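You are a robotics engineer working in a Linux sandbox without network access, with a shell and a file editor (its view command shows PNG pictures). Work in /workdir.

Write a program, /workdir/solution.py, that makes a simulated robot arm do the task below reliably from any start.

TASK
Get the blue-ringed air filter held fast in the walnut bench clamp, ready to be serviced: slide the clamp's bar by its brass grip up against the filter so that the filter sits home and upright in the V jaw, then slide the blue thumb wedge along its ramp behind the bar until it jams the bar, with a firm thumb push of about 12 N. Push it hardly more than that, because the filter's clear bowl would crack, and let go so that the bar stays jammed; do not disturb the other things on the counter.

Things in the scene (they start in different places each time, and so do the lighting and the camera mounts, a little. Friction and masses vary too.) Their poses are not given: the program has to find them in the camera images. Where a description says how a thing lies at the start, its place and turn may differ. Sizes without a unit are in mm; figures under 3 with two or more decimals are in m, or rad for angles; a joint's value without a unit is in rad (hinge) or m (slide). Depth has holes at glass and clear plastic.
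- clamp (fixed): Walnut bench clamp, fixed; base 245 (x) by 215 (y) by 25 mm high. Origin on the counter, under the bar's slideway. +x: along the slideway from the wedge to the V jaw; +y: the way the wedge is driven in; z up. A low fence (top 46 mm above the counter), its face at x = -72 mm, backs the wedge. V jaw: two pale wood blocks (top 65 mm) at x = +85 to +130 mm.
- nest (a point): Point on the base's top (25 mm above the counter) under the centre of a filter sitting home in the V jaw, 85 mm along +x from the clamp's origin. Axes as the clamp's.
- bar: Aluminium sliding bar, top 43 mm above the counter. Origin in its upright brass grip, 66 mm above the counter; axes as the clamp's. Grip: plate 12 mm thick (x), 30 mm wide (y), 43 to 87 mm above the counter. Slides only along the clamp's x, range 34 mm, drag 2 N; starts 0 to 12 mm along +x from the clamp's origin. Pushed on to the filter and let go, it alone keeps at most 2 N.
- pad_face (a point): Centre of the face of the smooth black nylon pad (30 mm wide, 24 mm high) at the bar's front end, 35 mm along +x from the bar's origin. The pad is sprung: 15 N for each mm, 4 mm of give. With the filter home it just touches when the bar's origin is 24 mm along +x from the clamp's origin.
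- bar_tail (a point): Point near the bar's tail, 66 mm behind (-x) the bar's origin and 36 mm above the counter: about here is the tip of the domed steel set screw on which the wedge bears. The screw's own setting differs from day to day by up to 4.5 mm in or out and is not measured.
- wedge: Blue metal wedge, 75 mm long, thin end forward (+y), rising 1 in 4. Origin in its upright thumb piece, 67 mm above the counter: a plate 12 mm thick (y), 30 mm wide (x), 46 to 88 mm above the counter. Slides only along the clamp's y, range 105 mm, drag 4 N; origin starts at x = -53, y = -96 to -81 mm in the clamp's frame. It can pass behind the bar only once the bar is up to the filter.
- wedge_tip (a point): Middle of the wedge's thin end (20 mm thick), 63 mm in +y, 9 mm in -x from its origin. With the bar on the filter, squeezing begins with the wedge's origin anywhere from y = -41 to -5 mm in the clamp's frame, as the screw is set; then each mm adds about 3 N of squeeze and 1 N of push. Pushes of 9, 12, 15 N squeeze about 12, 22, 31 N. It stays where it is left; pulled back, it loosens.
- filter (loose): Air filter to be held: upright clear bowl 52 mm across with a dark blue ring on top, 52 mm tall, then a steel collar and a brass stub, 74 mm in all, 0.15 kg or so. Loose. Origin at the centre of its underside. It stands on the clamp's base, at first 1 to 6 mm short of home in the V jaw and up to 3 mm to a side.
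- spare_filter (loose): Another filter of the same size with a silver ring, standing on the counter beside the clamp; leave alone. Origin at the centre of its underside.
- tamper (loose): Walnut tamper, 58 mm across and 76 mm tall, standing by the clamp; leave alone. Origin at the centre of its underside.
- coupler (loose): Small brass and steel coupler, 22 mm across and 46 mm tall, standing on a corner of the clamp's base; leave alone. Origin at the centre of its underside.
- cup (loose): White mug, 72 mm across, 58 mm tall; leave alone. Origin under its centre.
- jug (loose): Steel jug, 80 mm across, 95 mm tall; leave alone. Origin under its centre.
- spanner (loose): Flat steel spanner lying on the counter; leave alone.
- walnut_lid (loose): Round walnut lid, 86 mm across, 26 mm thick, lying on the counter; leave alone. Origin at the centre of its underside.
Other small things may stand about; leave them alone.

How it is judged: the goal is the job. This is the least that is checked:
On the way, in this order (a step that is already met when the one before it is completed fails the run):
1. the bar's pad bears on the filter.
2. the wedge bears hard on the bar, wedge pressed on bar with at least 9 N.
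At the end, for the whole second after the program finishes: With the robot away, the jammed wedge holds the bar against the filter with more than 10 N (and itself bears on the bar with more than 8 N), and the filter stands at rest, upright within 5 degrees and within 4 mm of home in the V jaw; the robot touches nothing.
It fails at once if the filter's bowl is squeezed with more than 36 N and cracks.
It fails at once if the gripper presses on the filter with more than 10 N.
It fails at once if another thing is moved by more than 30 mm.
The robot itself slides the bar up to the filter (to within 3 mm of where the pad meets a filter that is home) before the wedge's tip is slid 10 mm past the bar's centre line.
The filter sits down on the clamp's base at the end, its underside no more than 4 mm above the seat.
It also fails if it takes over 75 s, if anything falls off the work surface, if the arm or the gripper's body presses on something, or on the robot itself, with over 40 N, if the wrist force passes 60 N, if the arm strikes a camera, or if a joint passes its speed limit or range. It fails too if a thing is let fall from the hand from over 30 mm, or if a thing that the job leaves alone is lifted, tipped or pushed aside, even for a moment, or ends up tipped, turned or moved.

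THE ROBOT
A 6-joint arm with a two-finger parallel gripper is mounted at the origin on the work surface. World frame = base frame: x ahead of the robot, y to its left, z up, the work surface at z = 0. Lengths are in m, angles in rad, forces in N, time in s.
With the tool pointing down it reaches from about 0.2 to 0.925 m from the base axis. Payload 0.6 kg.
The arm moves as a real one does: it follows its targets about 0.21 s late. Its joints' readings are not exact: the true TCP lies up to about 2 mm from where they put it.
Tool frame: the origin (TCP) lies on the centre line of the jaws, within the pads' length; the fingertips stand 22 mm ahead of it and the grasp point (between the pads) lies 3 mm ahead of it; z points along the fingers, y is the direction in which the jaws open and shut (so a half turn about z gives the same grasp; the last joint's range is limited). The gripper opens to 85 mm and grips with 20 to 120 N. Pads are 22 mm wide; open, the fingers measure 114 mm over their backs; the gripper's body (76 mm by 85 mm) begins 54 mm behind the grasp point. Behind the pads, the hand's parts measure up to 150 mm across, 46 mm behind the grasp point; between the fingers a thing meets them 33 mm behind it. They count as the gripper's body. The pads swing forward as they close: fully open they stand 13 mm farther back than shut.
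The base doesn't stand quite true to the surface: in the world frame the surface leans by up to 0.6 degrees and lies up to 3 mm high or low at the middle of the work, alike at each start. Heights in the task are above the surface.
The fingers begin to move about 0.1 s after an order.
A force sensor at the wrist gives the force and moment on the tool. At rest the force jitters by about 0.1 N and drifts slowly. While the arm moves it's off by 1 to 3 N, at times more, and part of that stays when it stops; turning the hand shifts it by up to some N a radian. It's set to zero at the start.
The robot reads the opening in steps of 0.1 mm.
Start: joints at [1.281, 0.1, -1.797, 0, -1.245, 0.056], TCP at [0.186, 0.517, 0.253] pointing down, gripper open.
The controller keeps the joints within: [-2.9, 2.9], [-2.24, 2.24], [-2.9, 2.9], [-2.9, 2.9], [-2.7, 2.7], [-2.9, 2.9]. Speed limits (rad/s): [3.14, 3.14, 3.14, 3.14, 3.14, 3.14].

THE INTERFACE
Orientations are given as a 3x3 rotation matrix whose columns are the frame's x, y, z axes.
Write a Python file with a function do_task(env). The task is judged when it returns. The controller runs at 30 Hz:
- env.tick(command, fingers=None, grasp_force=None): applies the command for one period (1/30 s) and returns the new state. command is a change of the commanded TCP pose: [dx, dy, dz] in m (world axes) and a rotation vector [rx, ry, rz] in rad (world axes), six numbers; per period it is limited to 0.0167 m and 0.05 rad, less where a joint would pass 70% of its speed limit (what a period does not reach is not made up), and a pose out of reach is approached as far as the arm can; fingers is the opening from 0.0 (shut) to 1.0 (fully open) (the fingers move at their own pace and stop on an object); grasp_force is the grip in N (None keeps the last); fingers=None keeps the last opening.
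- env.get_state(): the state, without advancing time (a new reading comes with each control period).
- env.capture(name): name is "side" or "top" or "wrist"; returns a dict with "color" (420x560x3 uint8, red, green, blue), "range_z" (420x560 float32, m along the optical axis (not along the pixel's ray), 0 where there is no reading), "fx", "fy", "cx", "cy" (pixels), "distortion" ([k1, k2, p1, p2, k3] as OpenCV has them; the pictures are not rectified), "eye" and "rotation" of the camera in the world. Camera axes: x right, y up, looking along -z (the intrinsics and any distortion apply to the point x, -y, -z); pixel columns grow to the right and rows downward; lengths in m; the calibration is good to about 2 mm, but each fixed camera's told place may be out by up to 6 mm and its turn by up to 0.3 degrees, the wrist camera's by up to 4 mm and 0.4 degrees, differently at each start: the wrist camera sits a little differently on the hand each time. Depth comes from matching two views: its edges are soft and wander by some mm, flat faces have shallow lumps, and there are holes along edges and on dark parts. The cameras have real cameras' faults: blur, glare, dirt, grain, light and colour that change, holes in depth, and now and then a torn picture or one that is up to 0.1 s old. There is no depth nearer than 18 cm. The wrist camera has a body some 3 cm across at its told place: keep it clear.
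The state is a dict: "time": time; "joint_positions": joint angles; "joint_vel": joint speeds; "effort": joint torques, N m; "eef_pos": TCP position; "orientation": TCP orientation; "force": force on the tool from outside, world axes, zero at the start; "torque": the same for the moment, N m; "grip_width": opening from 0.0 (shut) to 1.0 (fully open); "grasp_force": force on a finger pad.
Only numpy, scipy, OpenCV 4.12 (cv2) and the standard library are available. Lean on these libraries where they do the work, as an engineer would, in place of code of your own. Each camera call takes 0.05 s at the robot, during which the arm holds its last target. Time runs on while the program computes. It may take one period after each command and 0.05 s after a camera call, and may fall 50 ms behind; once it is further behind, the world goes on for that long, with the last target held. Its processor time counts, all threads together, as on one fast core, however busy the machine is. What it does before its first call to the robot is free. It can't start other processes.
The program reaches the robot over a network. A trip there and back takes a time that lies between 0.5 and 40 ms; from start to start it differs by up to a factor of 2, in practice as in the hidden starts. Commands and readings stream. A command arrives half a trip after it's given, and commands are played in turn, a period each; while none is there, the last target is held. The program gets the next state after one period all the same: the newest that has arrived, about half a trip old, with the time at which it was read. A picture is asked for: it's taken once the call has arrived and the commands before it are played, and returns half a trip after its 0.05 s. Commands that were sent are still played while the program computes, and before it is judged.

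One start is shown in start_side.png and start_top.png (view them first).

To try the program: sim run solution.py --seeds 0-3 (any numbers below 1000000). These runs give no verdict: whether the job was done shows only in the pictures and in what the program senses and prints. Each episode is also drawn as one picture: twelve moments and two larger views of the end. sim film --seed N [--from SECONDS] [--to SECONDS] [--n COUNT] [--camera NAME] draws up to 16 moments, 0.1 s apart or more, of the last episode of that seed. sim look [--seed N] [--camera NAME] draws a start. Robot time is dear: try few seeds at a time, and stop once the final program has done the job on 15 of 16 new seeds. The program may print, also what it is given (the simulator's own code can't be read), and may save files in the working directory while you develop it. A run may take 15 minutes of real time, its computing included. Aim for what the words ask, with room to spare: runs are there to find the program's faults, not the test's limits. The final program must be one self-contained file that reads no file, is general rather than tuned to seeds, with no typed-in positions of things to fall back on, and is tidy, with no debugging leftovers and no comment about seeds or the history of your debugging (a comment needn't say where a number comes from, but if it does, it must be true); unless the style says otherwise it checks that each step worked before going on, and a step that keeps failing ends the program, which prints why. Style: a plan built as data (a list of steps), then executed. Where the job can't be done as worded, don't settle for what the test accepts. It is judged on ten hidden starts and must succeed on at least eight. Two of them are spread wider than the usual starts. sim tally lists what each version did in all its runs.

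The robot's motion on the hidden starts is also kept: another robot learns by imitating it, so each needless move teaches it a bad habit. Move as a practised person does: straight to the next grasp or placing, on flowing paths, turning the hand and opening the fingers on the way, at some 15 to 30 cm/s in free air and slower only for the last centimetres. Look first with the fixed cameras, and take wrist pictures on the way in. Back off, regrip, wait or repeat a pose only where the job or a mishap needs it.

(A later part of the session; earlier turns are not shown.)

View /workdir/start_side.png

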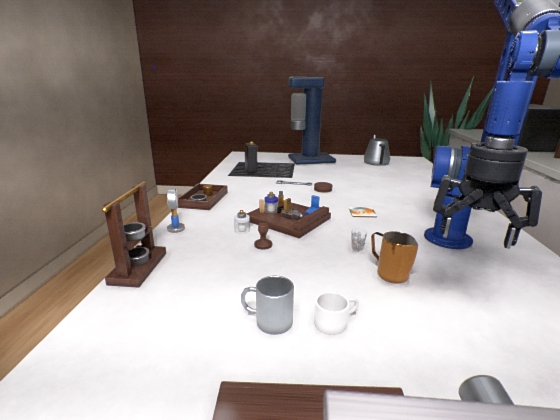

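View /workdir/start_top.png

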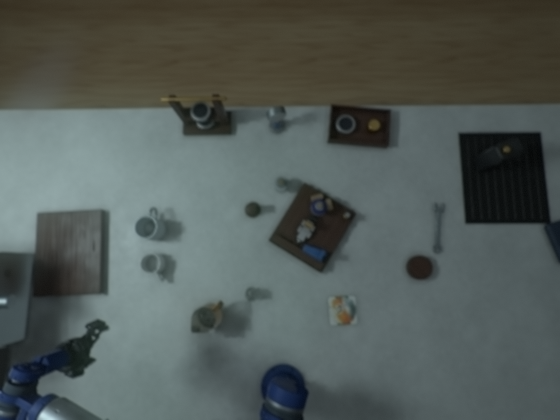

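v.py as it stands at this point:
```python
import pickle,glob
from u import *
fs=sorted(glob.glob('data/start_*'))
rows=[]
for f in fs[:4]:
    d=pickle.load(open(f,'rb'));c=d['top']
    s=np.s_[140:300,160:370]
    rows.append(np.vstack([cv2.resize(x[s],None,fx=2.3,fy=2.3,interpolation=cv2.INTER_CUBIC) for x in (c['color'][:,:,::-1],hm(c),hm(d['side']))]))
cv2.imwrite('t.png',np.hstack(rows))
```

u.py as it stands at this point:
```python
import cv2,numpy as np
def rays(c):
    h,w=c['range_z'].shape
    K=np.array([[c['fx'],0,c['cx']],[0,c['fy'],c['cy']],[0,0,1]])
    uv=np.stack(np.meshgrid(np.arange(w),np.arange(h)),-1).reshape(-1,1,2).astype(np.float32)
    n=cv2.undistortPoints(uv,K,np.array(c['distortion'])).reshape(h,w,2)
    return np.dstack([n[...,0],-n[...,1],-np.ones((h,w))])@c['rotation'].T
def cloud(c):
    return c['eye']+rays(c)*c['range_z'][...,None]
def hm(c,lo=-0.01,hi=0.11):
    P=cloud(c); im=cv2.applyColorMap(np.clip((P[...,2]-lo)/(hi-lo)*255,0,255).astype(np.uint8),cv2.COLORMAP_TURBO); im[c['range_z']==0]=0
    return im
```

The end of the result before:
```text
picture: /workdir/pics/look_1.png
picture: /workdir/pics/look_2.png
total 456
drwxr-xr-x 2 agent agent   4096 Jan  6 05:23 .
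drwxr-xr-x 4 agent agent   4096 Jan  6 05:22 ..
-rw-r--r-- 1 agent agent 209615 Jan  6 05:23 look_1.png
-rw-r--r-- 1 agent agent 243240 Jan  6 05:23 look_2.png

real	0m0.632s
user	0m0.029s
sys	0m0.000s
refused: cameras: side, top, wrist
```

```bash
cd /workdir; for s in $(seq 0 47); do sim look --seed $s --camera top >/dev/null; done
cat > v.py <<'E'
import cv2,numpy as np
ims=[]
for s in range(48):
    im=cv2.imread(f'pics/look_{s}.png')[140:300,190:380]
    im=np.clip(im*(170/np.median(im)),0,255).astype(np.uint8)
    im=cv2.resize(im,None,fx=1.3,fy=1.3,interpolation=cv2.INTER_CUBIC)
    cv2.putText(im,str(s),(3,15),0,.5,(0,0,255),2); ims.append(im)
cv2.imwrite('t.png',np.vstack([np.hstack(ims[i:i+8]) for i in range(0,48,8)]))
E
python3 v.py
```

View /workdir/t.png

```text
[ WARN:0@0.008] global loadsave.cpp:275 findDecoder imread_('pics/look_0.png'): can't open/read file: check file path/integrity
Traceback (most recent call last):
  File "/workdir/v.py", line 4, in <module>
    im=cv2.imread(f'pics/look_{s}.png')[140:300,190:380]
       ~~~~~~~~~~~~~~~~~~~~~~~~~~~~~~~~^^^^^^^^^^^^^^^^^
TypeError: 'NoneType' object is not subscriptable
```

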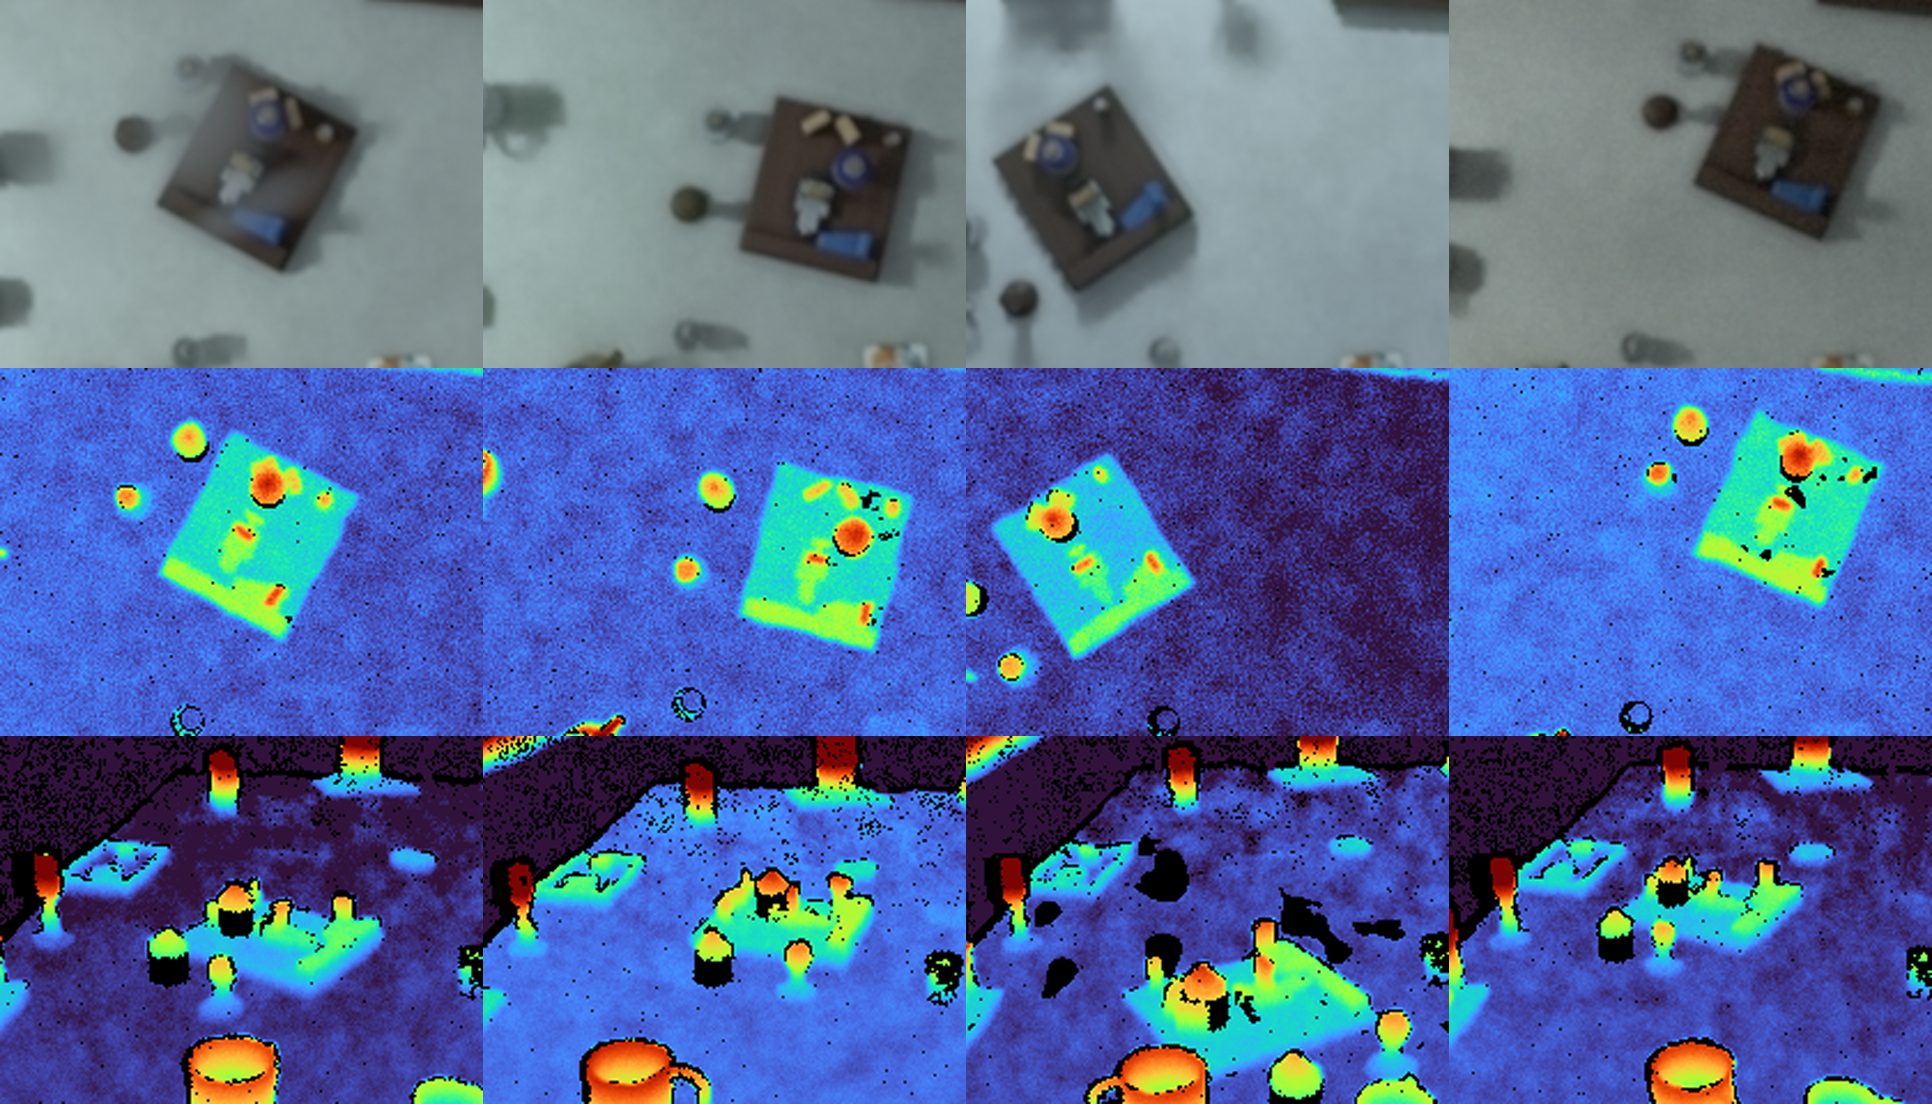

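```bash
cd /workdir; ls pics | wc -l; sed -i "s/look_{s}/look_{s+3}/" v.py; python3 v.py
```

View /workdir/t.png

```text
50
[ WARN:0@0.006] global loadsave.cpp:275 findDecoder imread_('pics/look_3.png'): can't open/read file: check file path/integrity
Traceback (most recent call last):
  File "/workdir/v.py", line 4, in <module>
    im=cv2.imread(f'pics/look_{s+3}.png')[140:300,190:380]
       ~~~~~~~~~~~~~~~~~~~~~~~~~~~~~~~~~~^^^^^^^^^^^^^^^^^
TypeError: 'NoneType' object is not subscriptable
```

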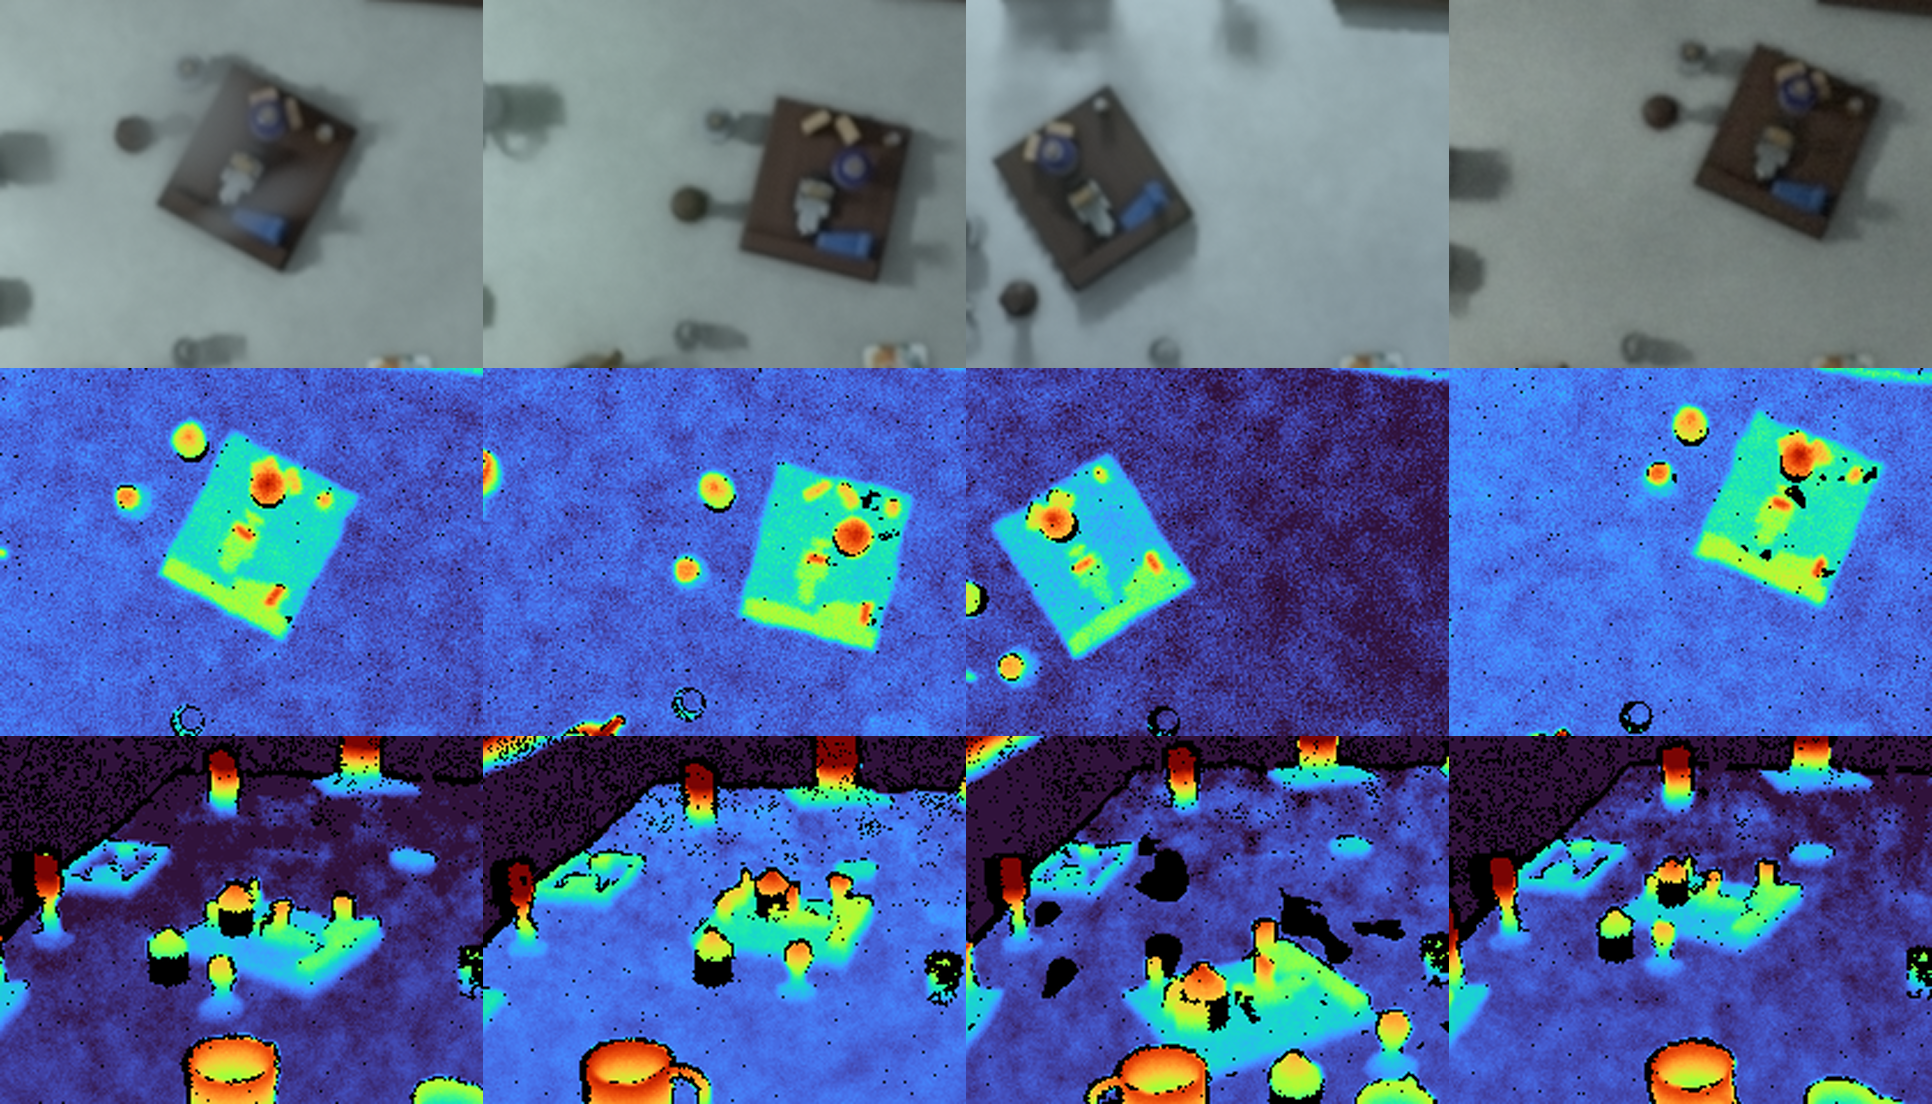

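```bash
cd /workdir; ls -tr pics | tr '\n' ' '
cat > v.py <<'E'
import cv2,numpy as np,glob,os
fs=sorted(glob.glob('pics/look*'),key=os.path.getmtime)[-48:]
ims=[]
for s,f in enumerate(fs):
    im=cv2.imread(f)[140:300,190:380]
    im=np.clip(im*(170/np.median(im)),0,255).astype(np.uint8)
    im=cv2.resize(im,None,fx=1.3,fy=1.3,interpolation=cv2.INTER_CUBIC)
    cv2.putText(im,str(s),(3,15),0,.5,(0,0,255),2); ims.append(im)
cv2.imwrite('t.png',np.vstack([np.hstack(ims[i:i+8]) for i in range(0,48,8)]))
E
python3 v.py
```

View /workdir/t.png

```text
look_1.png look_2.png look_4.png look_5.png look_6.png look_7.png look_8.png look_9.png look_10.png look_11.png look_12.png look_13.png look_14.png look_15.png look_16.png look_17.png look_18.png look_19.png look_20.png look_21.png look_22.png look_23.png look_24.png look_25.png look_26.png look_27.png look_28.png look_29.png look_30.png look_31.png look_32.png look_33.png look_34.png look_35.png look_36.png look_37.png look_38.png look_39.png look_40.png look_41.png look_42.png look_43.png look_44.png look_45.png look_46.png look_47.png look_48.png look_49.png look_50.png look_51.png
```

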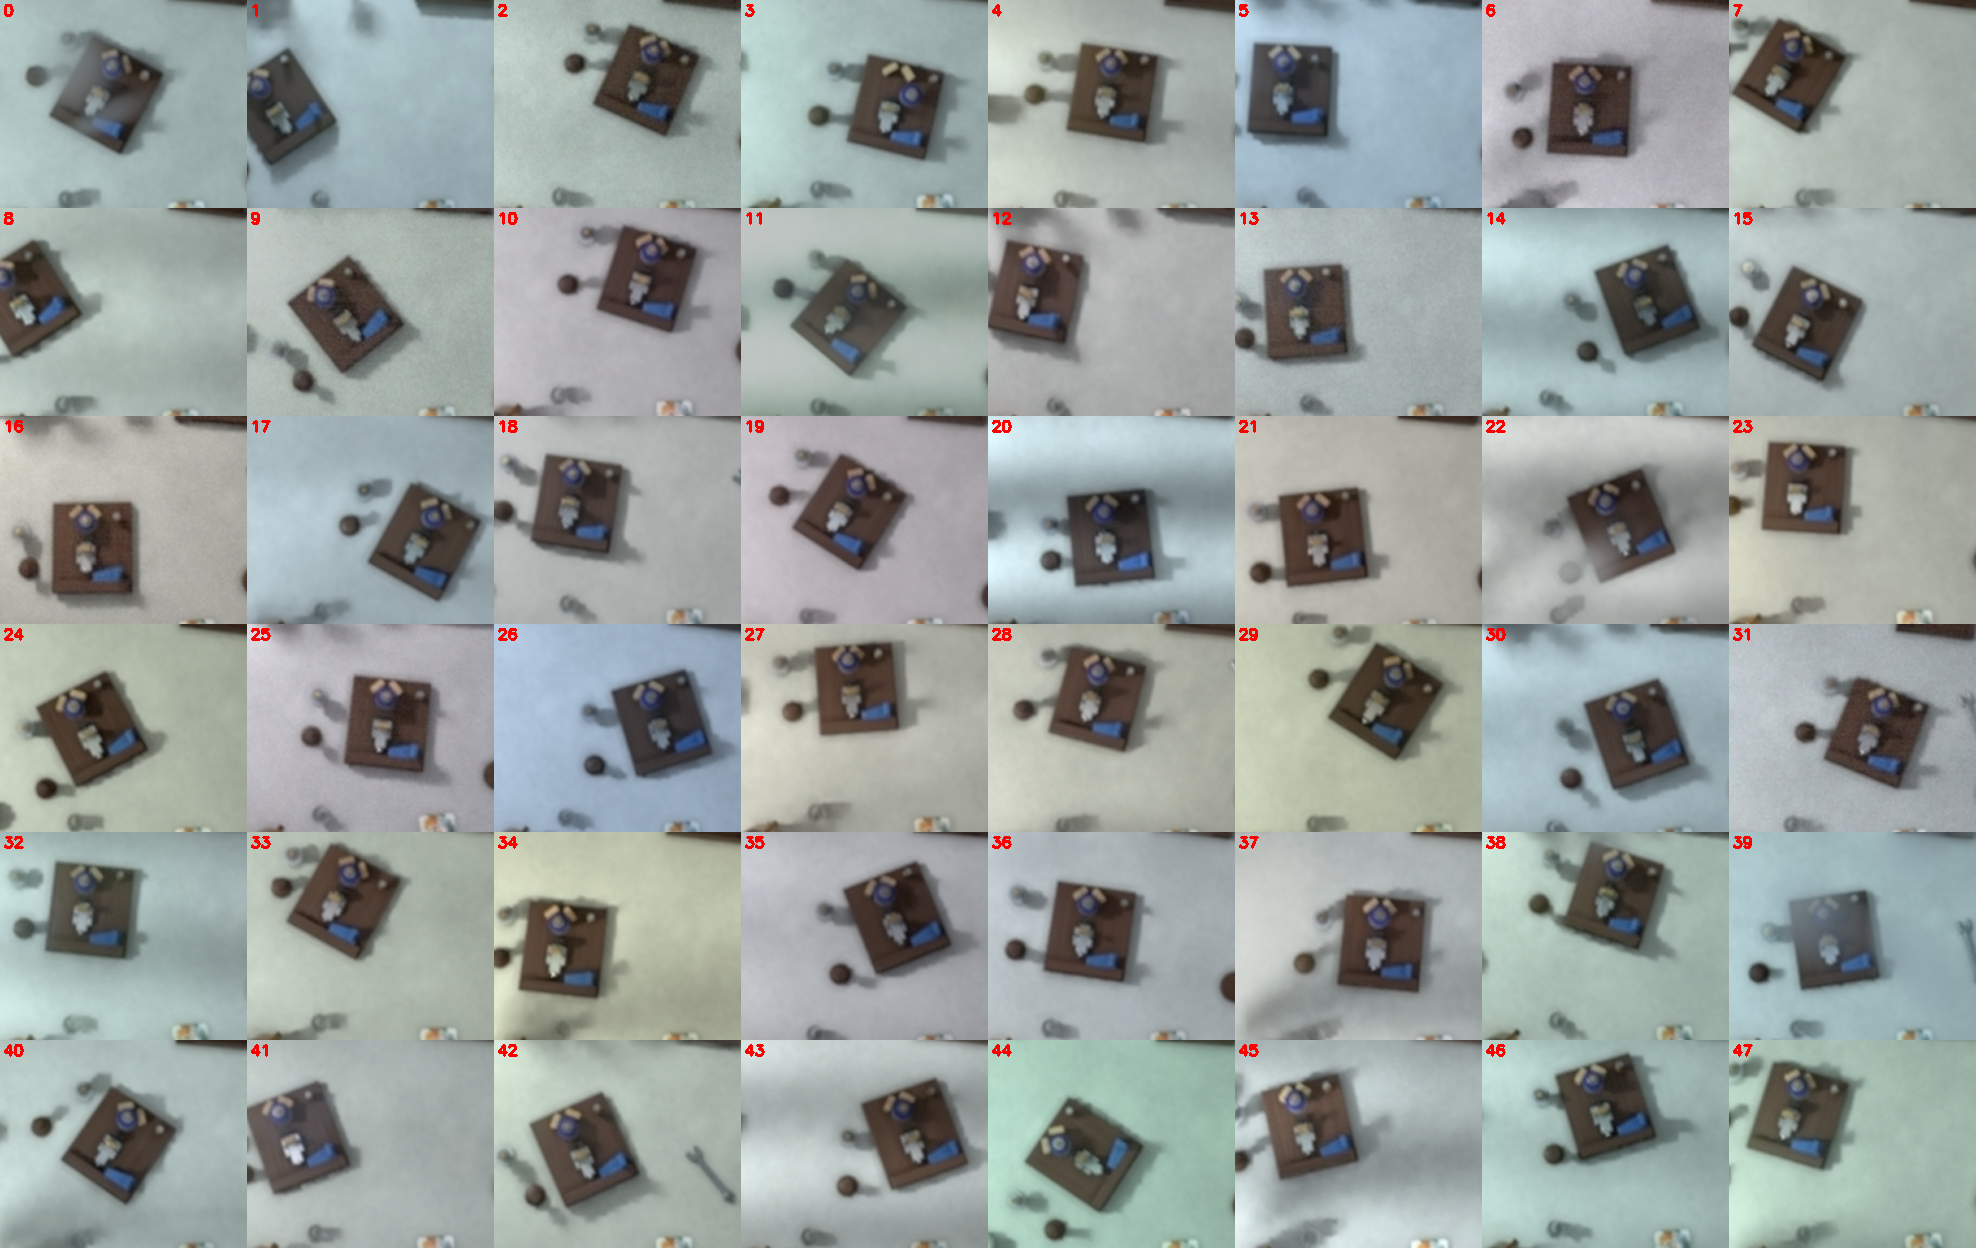

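```bash
cd /workdir; mkdir -p looks; for s in $(seq 48 207); do f=$(sim look --seed $s --camera top | sed 's/picture: //'); mv $f looks/$s.png; done
cat > v.py <<'E'
import cv2,numpy as np,glob,os
for k,a in enumerate((48,128)):
  ims=[]
  for s in range(a,a+80):
    im=cv2.imread(f'looks/{s}.png')[135:295,175:375]
    im=np.clip(im*(170/np.median(im)),0,255).astype(np.uint8)
    cv2.putText(im,str(s),(3,15),0,.5,(0,0,255),2); ims.append(im)
  cv2.imwrite(f't{k}.png',np.vstack([np.hstack(ims[i:i+10]) for i in range(0,80,10)]))
E
python3 v.py
```

View /workdir/t0.png

View /workdir/t1.png

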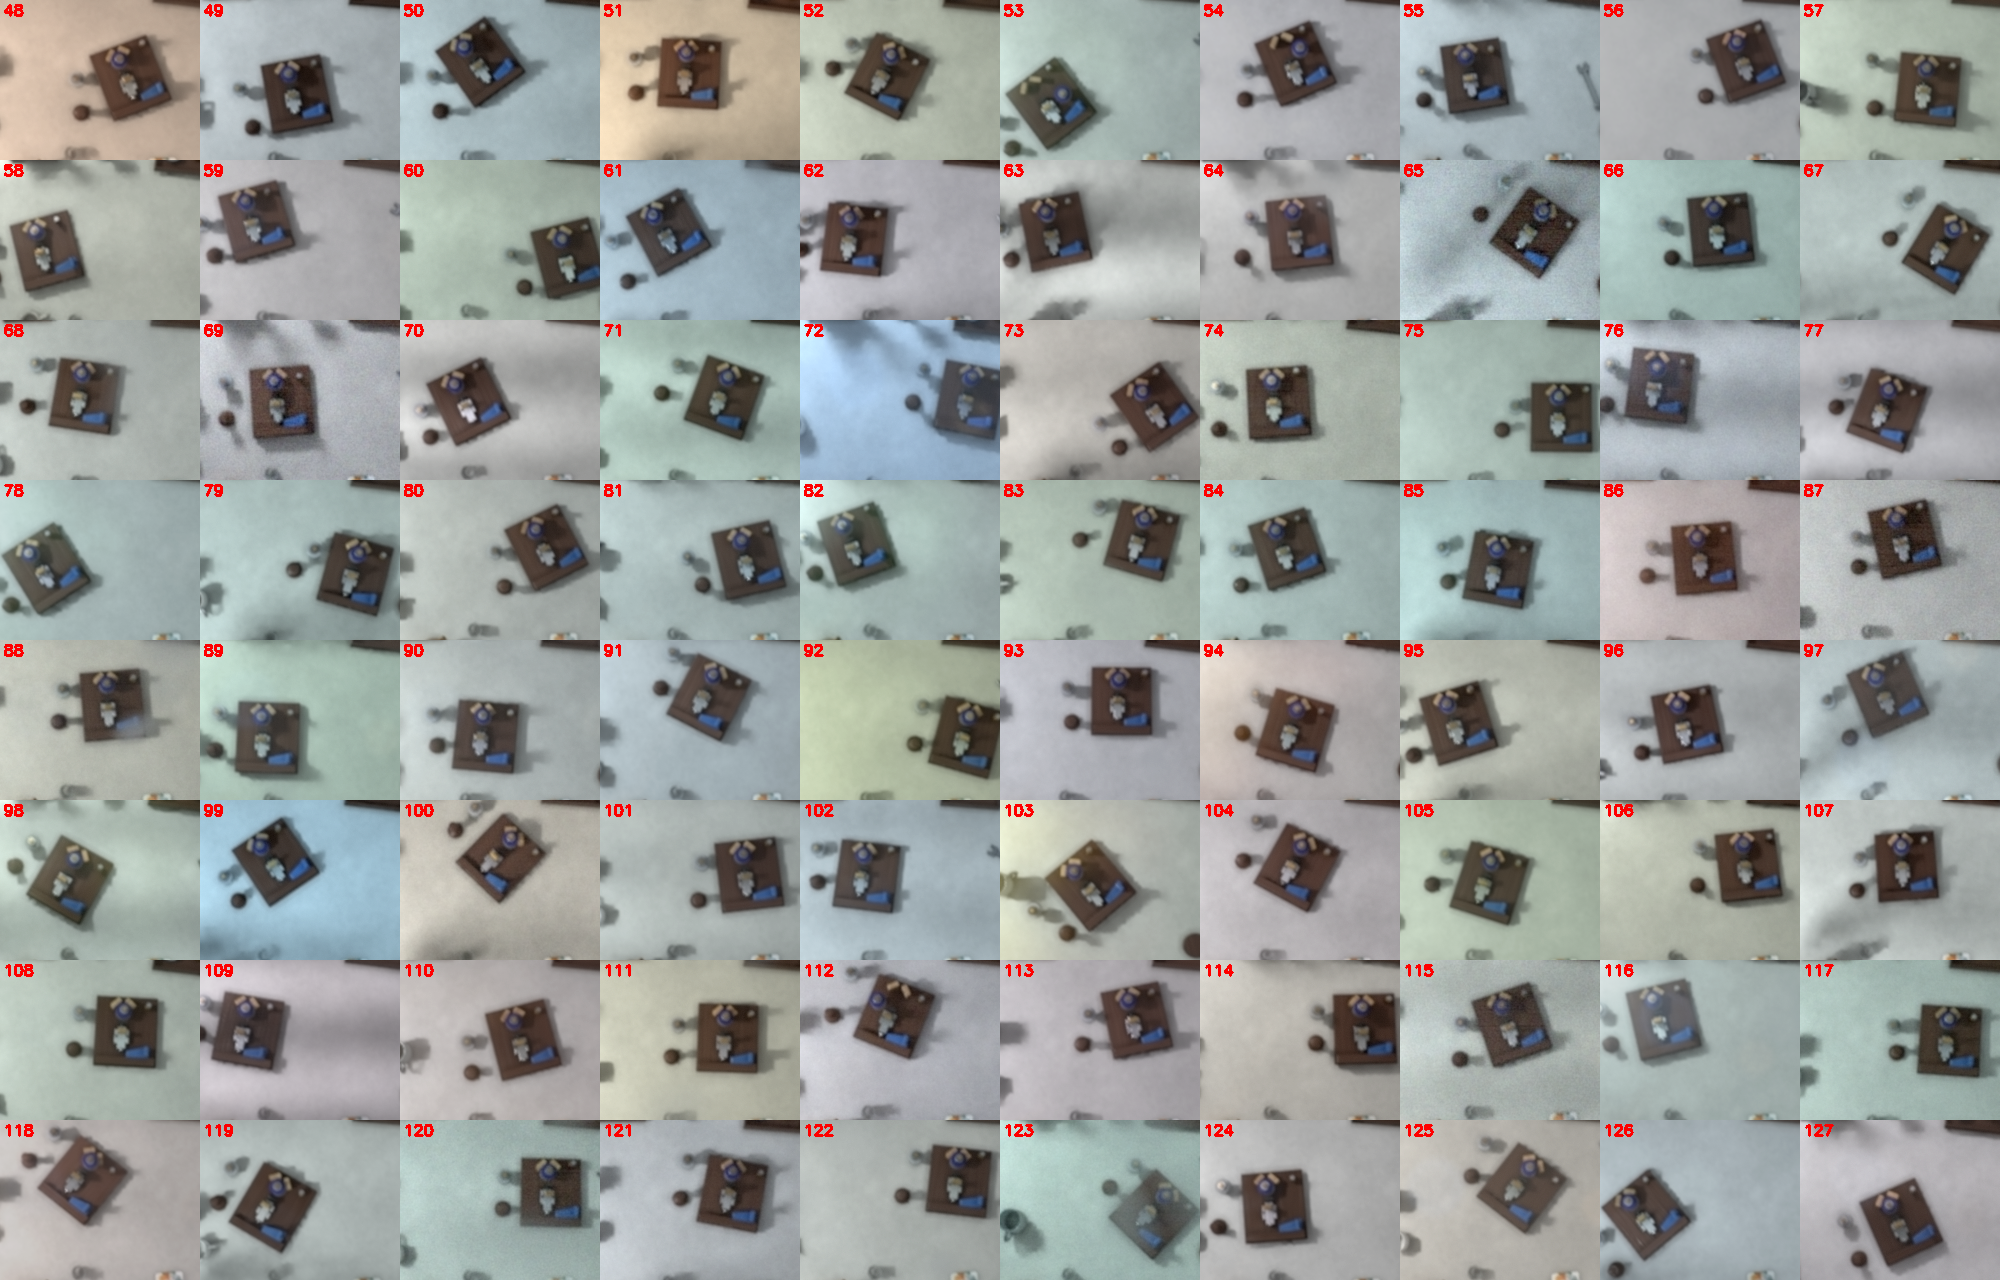

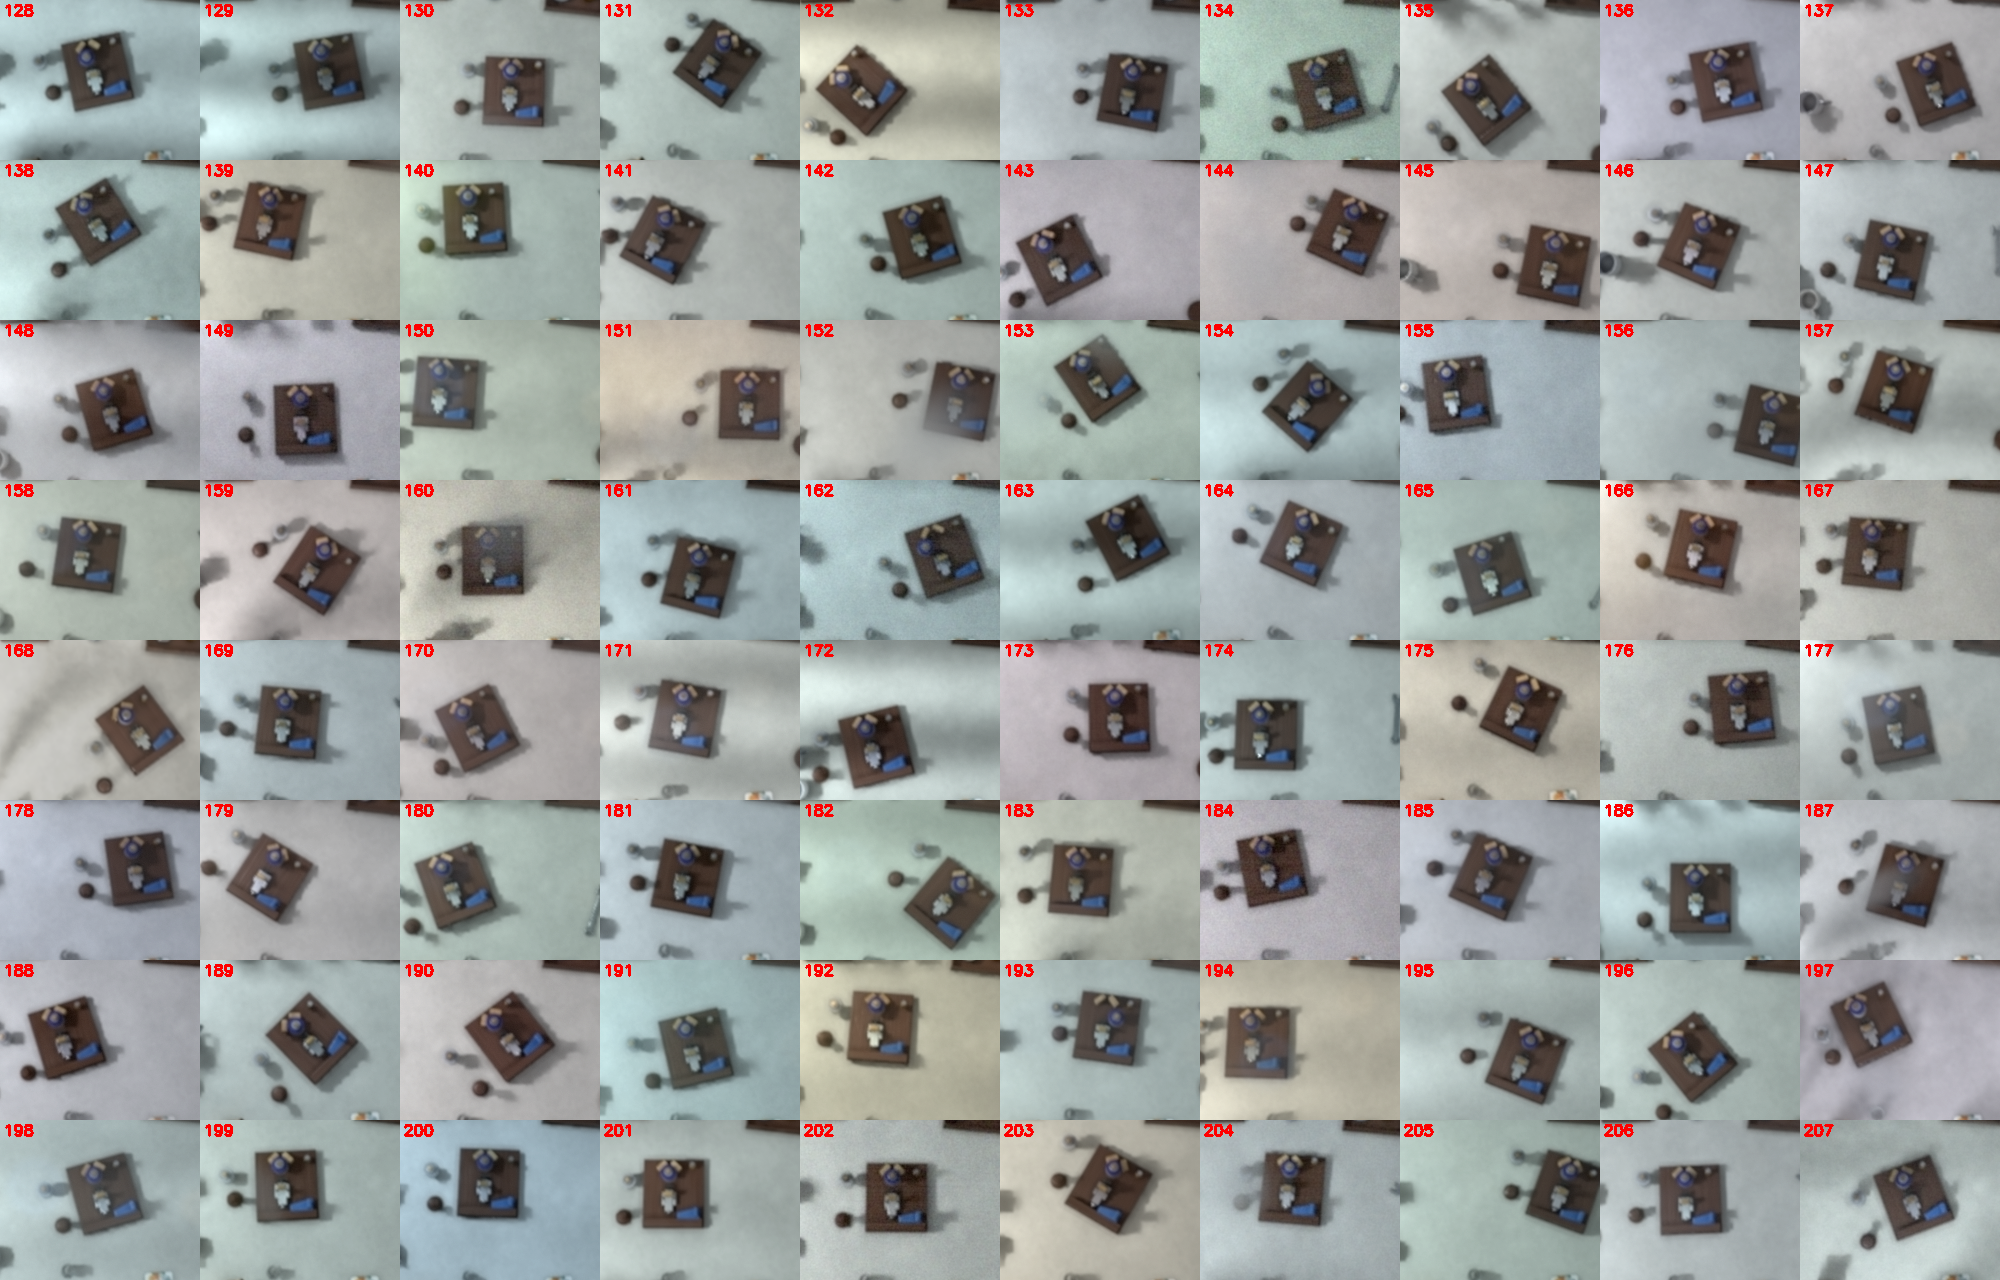

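```bash
cd /workdir; cat > probe2.py <<'E'
import numpy as np, pickle, time, cv2
from scipy.spatial.transform import Rotation as Rot
def rays(c):
    h,w=c['range_z'].shape
    K=np.array([[c['fx'],0,c['cx']],[0,c['fy'],c['cy']],[0,0,1]])
    uv=np.stack(np.meshgrid(np.arange(w),np.arange(h)),-1).reshape(-1,1,2).astype(np.float32)
    n=cv2.undistortPoints(uv,K,np.array(c['distortion'])).reshape(h,w,2)
    return np.dstack([n[...,0],-n[...,1],-np.ones((h,w))])@c['rotation'].T
def rough(c):
    P=c['eye']+rays(c)*c['range_z'][...,None]
    m=(P[...,2]>0.014)&(P[...,2]<.12)&(P[...,0]>.25)&(P[...,0]<.72)&(abs(P[...,1])<.35)
    m=cv2.morphologyEx(m.astype(np.uint8),cv2.MORPH_OPEN,np.ones((3,3)))
    n,l,st,_=cv2.connectedComponentsWithStats(m)
    p=P[l==1+np.argmax(st[1:,4])]
    (x,y),(w,h),a=cv2.minAreaRect(p[:,:2].astype(np.float32))
    a=np.radians(a+(90 if h>w else 0)); a=(a+np.pi/2)%np.pi-np.pi/2
    return np.array([x,y]),a
def down(y): return np.array([[np.cos(y),np.sin(y),0],[np.sin(y),-np.cos(y),0],[0,0,-1]])
def do_task(env):
    s=env.get_state(); d={'top':env.capture('top'),'side':env.capture('side'),'w':[],'log':[]}
    c,a=rough(d['top']); d['rough']=(c,a); print(c,np.degrees(a))
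    cur=[s['eef_pos'].copy(),s['orientation'].copy()]
    def go(p,R,T,f=None,hold=12):
        dp=p-cur[0]; dr=Rot.from_matrix(R@cur[1].T).as_rotvec(); n=int(T*30); p0=cur[0]
        u=np.linspace(0,1,n+1); u=10*u**3-15*u**4+6*u**5
        for k,du in enumerate(list(np.diff(u))+[0]*hold):
            s=env.tick(np.r_[dp*du,dr*du],f); d['log'].append((p0+dp*u[min(k+1,n)],s))
        cur[:]=p,R
    ex=np.array([np.cos(a),np.sin(a),0]);ey=np.array([-ex[1],ex[0],0]);C=np.r_[c,0]
    go(C-.04*ex+.015*ey+[0,0,.22],down(a+np.pi/2),3.); d['w'].append((env.get_state(),env.capture('wrist')))
    go(C-.04*ex+.015*ey+[0,0,.15],down(a+np.pi/2),.8,0.); d['w'].append((env.get_state(),env.capture('wrist')))
    d['side2']=env.capture('side')
    go(C-.04*ex+.015*ey+[0,0,.19],down(a),1.6,1.); d['w'].append((env.get_state(),env.capture('wrist')))
    pickle.dump(d,open('data/h_%d.pkl'%(c[0]*1e4),'wb'))
E
sim run probe2.py --seeds 2-4; ls data pics | grep -v look
cat > v.py <<'E'
import pickle,glob
from u import *
rows=[]
for f in sorted(glob.glob('data/h_*')):
    d=pickle.load(open(f,'rb'))
    rows.append(np.hstack([c['color'][:,:,::-1] for s,c in d['w']]))
rows.append(np.hstack([hm(c) for s,c in d['w']]))
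cv2.imwrite('t.png',np.vstack(rows))
E
python3 v.py
```

View /workdir/t.png

```text
seed 2: ran (8.36 s)
  peaks (forces smoothed over 0.04 s; joint_speed as a share of its limit): {'wrist_N': 0.51, 'joint_speed': 0.45}
  printed:
    [ 0.62972558 -0.12018453] -22.022796630859375
seed 3: ran (8.38 s)
  peaks (forces smoothed over 0.04 s; joint_speed as a share of its limit): {'wrist_N': 0.51, 'joint_speed': 0.45}
  printed:
    [ 0.5366084  -0.10050569] -12.665550231933617
seed 4: ran (8.34 s)
  peaks (forces smoothed over 0.04 s; joint_speed as a share of its limit): {'wrist_N': 0.51, 'joint_speed': 0.45}
  printed:
    [ 0.59501082 -0.02055159] -9.326492309570309
seed 2 drawn, picture: /workdir/pics/film_11_2.png
seed 3 drawn, picture: /workdir/pics/film_11_3.png
seed 4 drawn, picture: /workdir/pics/film_11_4.png
3 run
data:
h_5366.pkl
h_5950.pkl
h_6297.pkl
start_1799212940387.pkl
start_1799212955178.pkl
start_1799212955188.pkl
start_1799212955202.pkl
start_1799212955254.pkl
start_1799212958923.pkl
start_1799212958942.pkl
start_1799212958951.pkl

pics:
film_11_2.png
film_11_3.png
film_11_4.png
```

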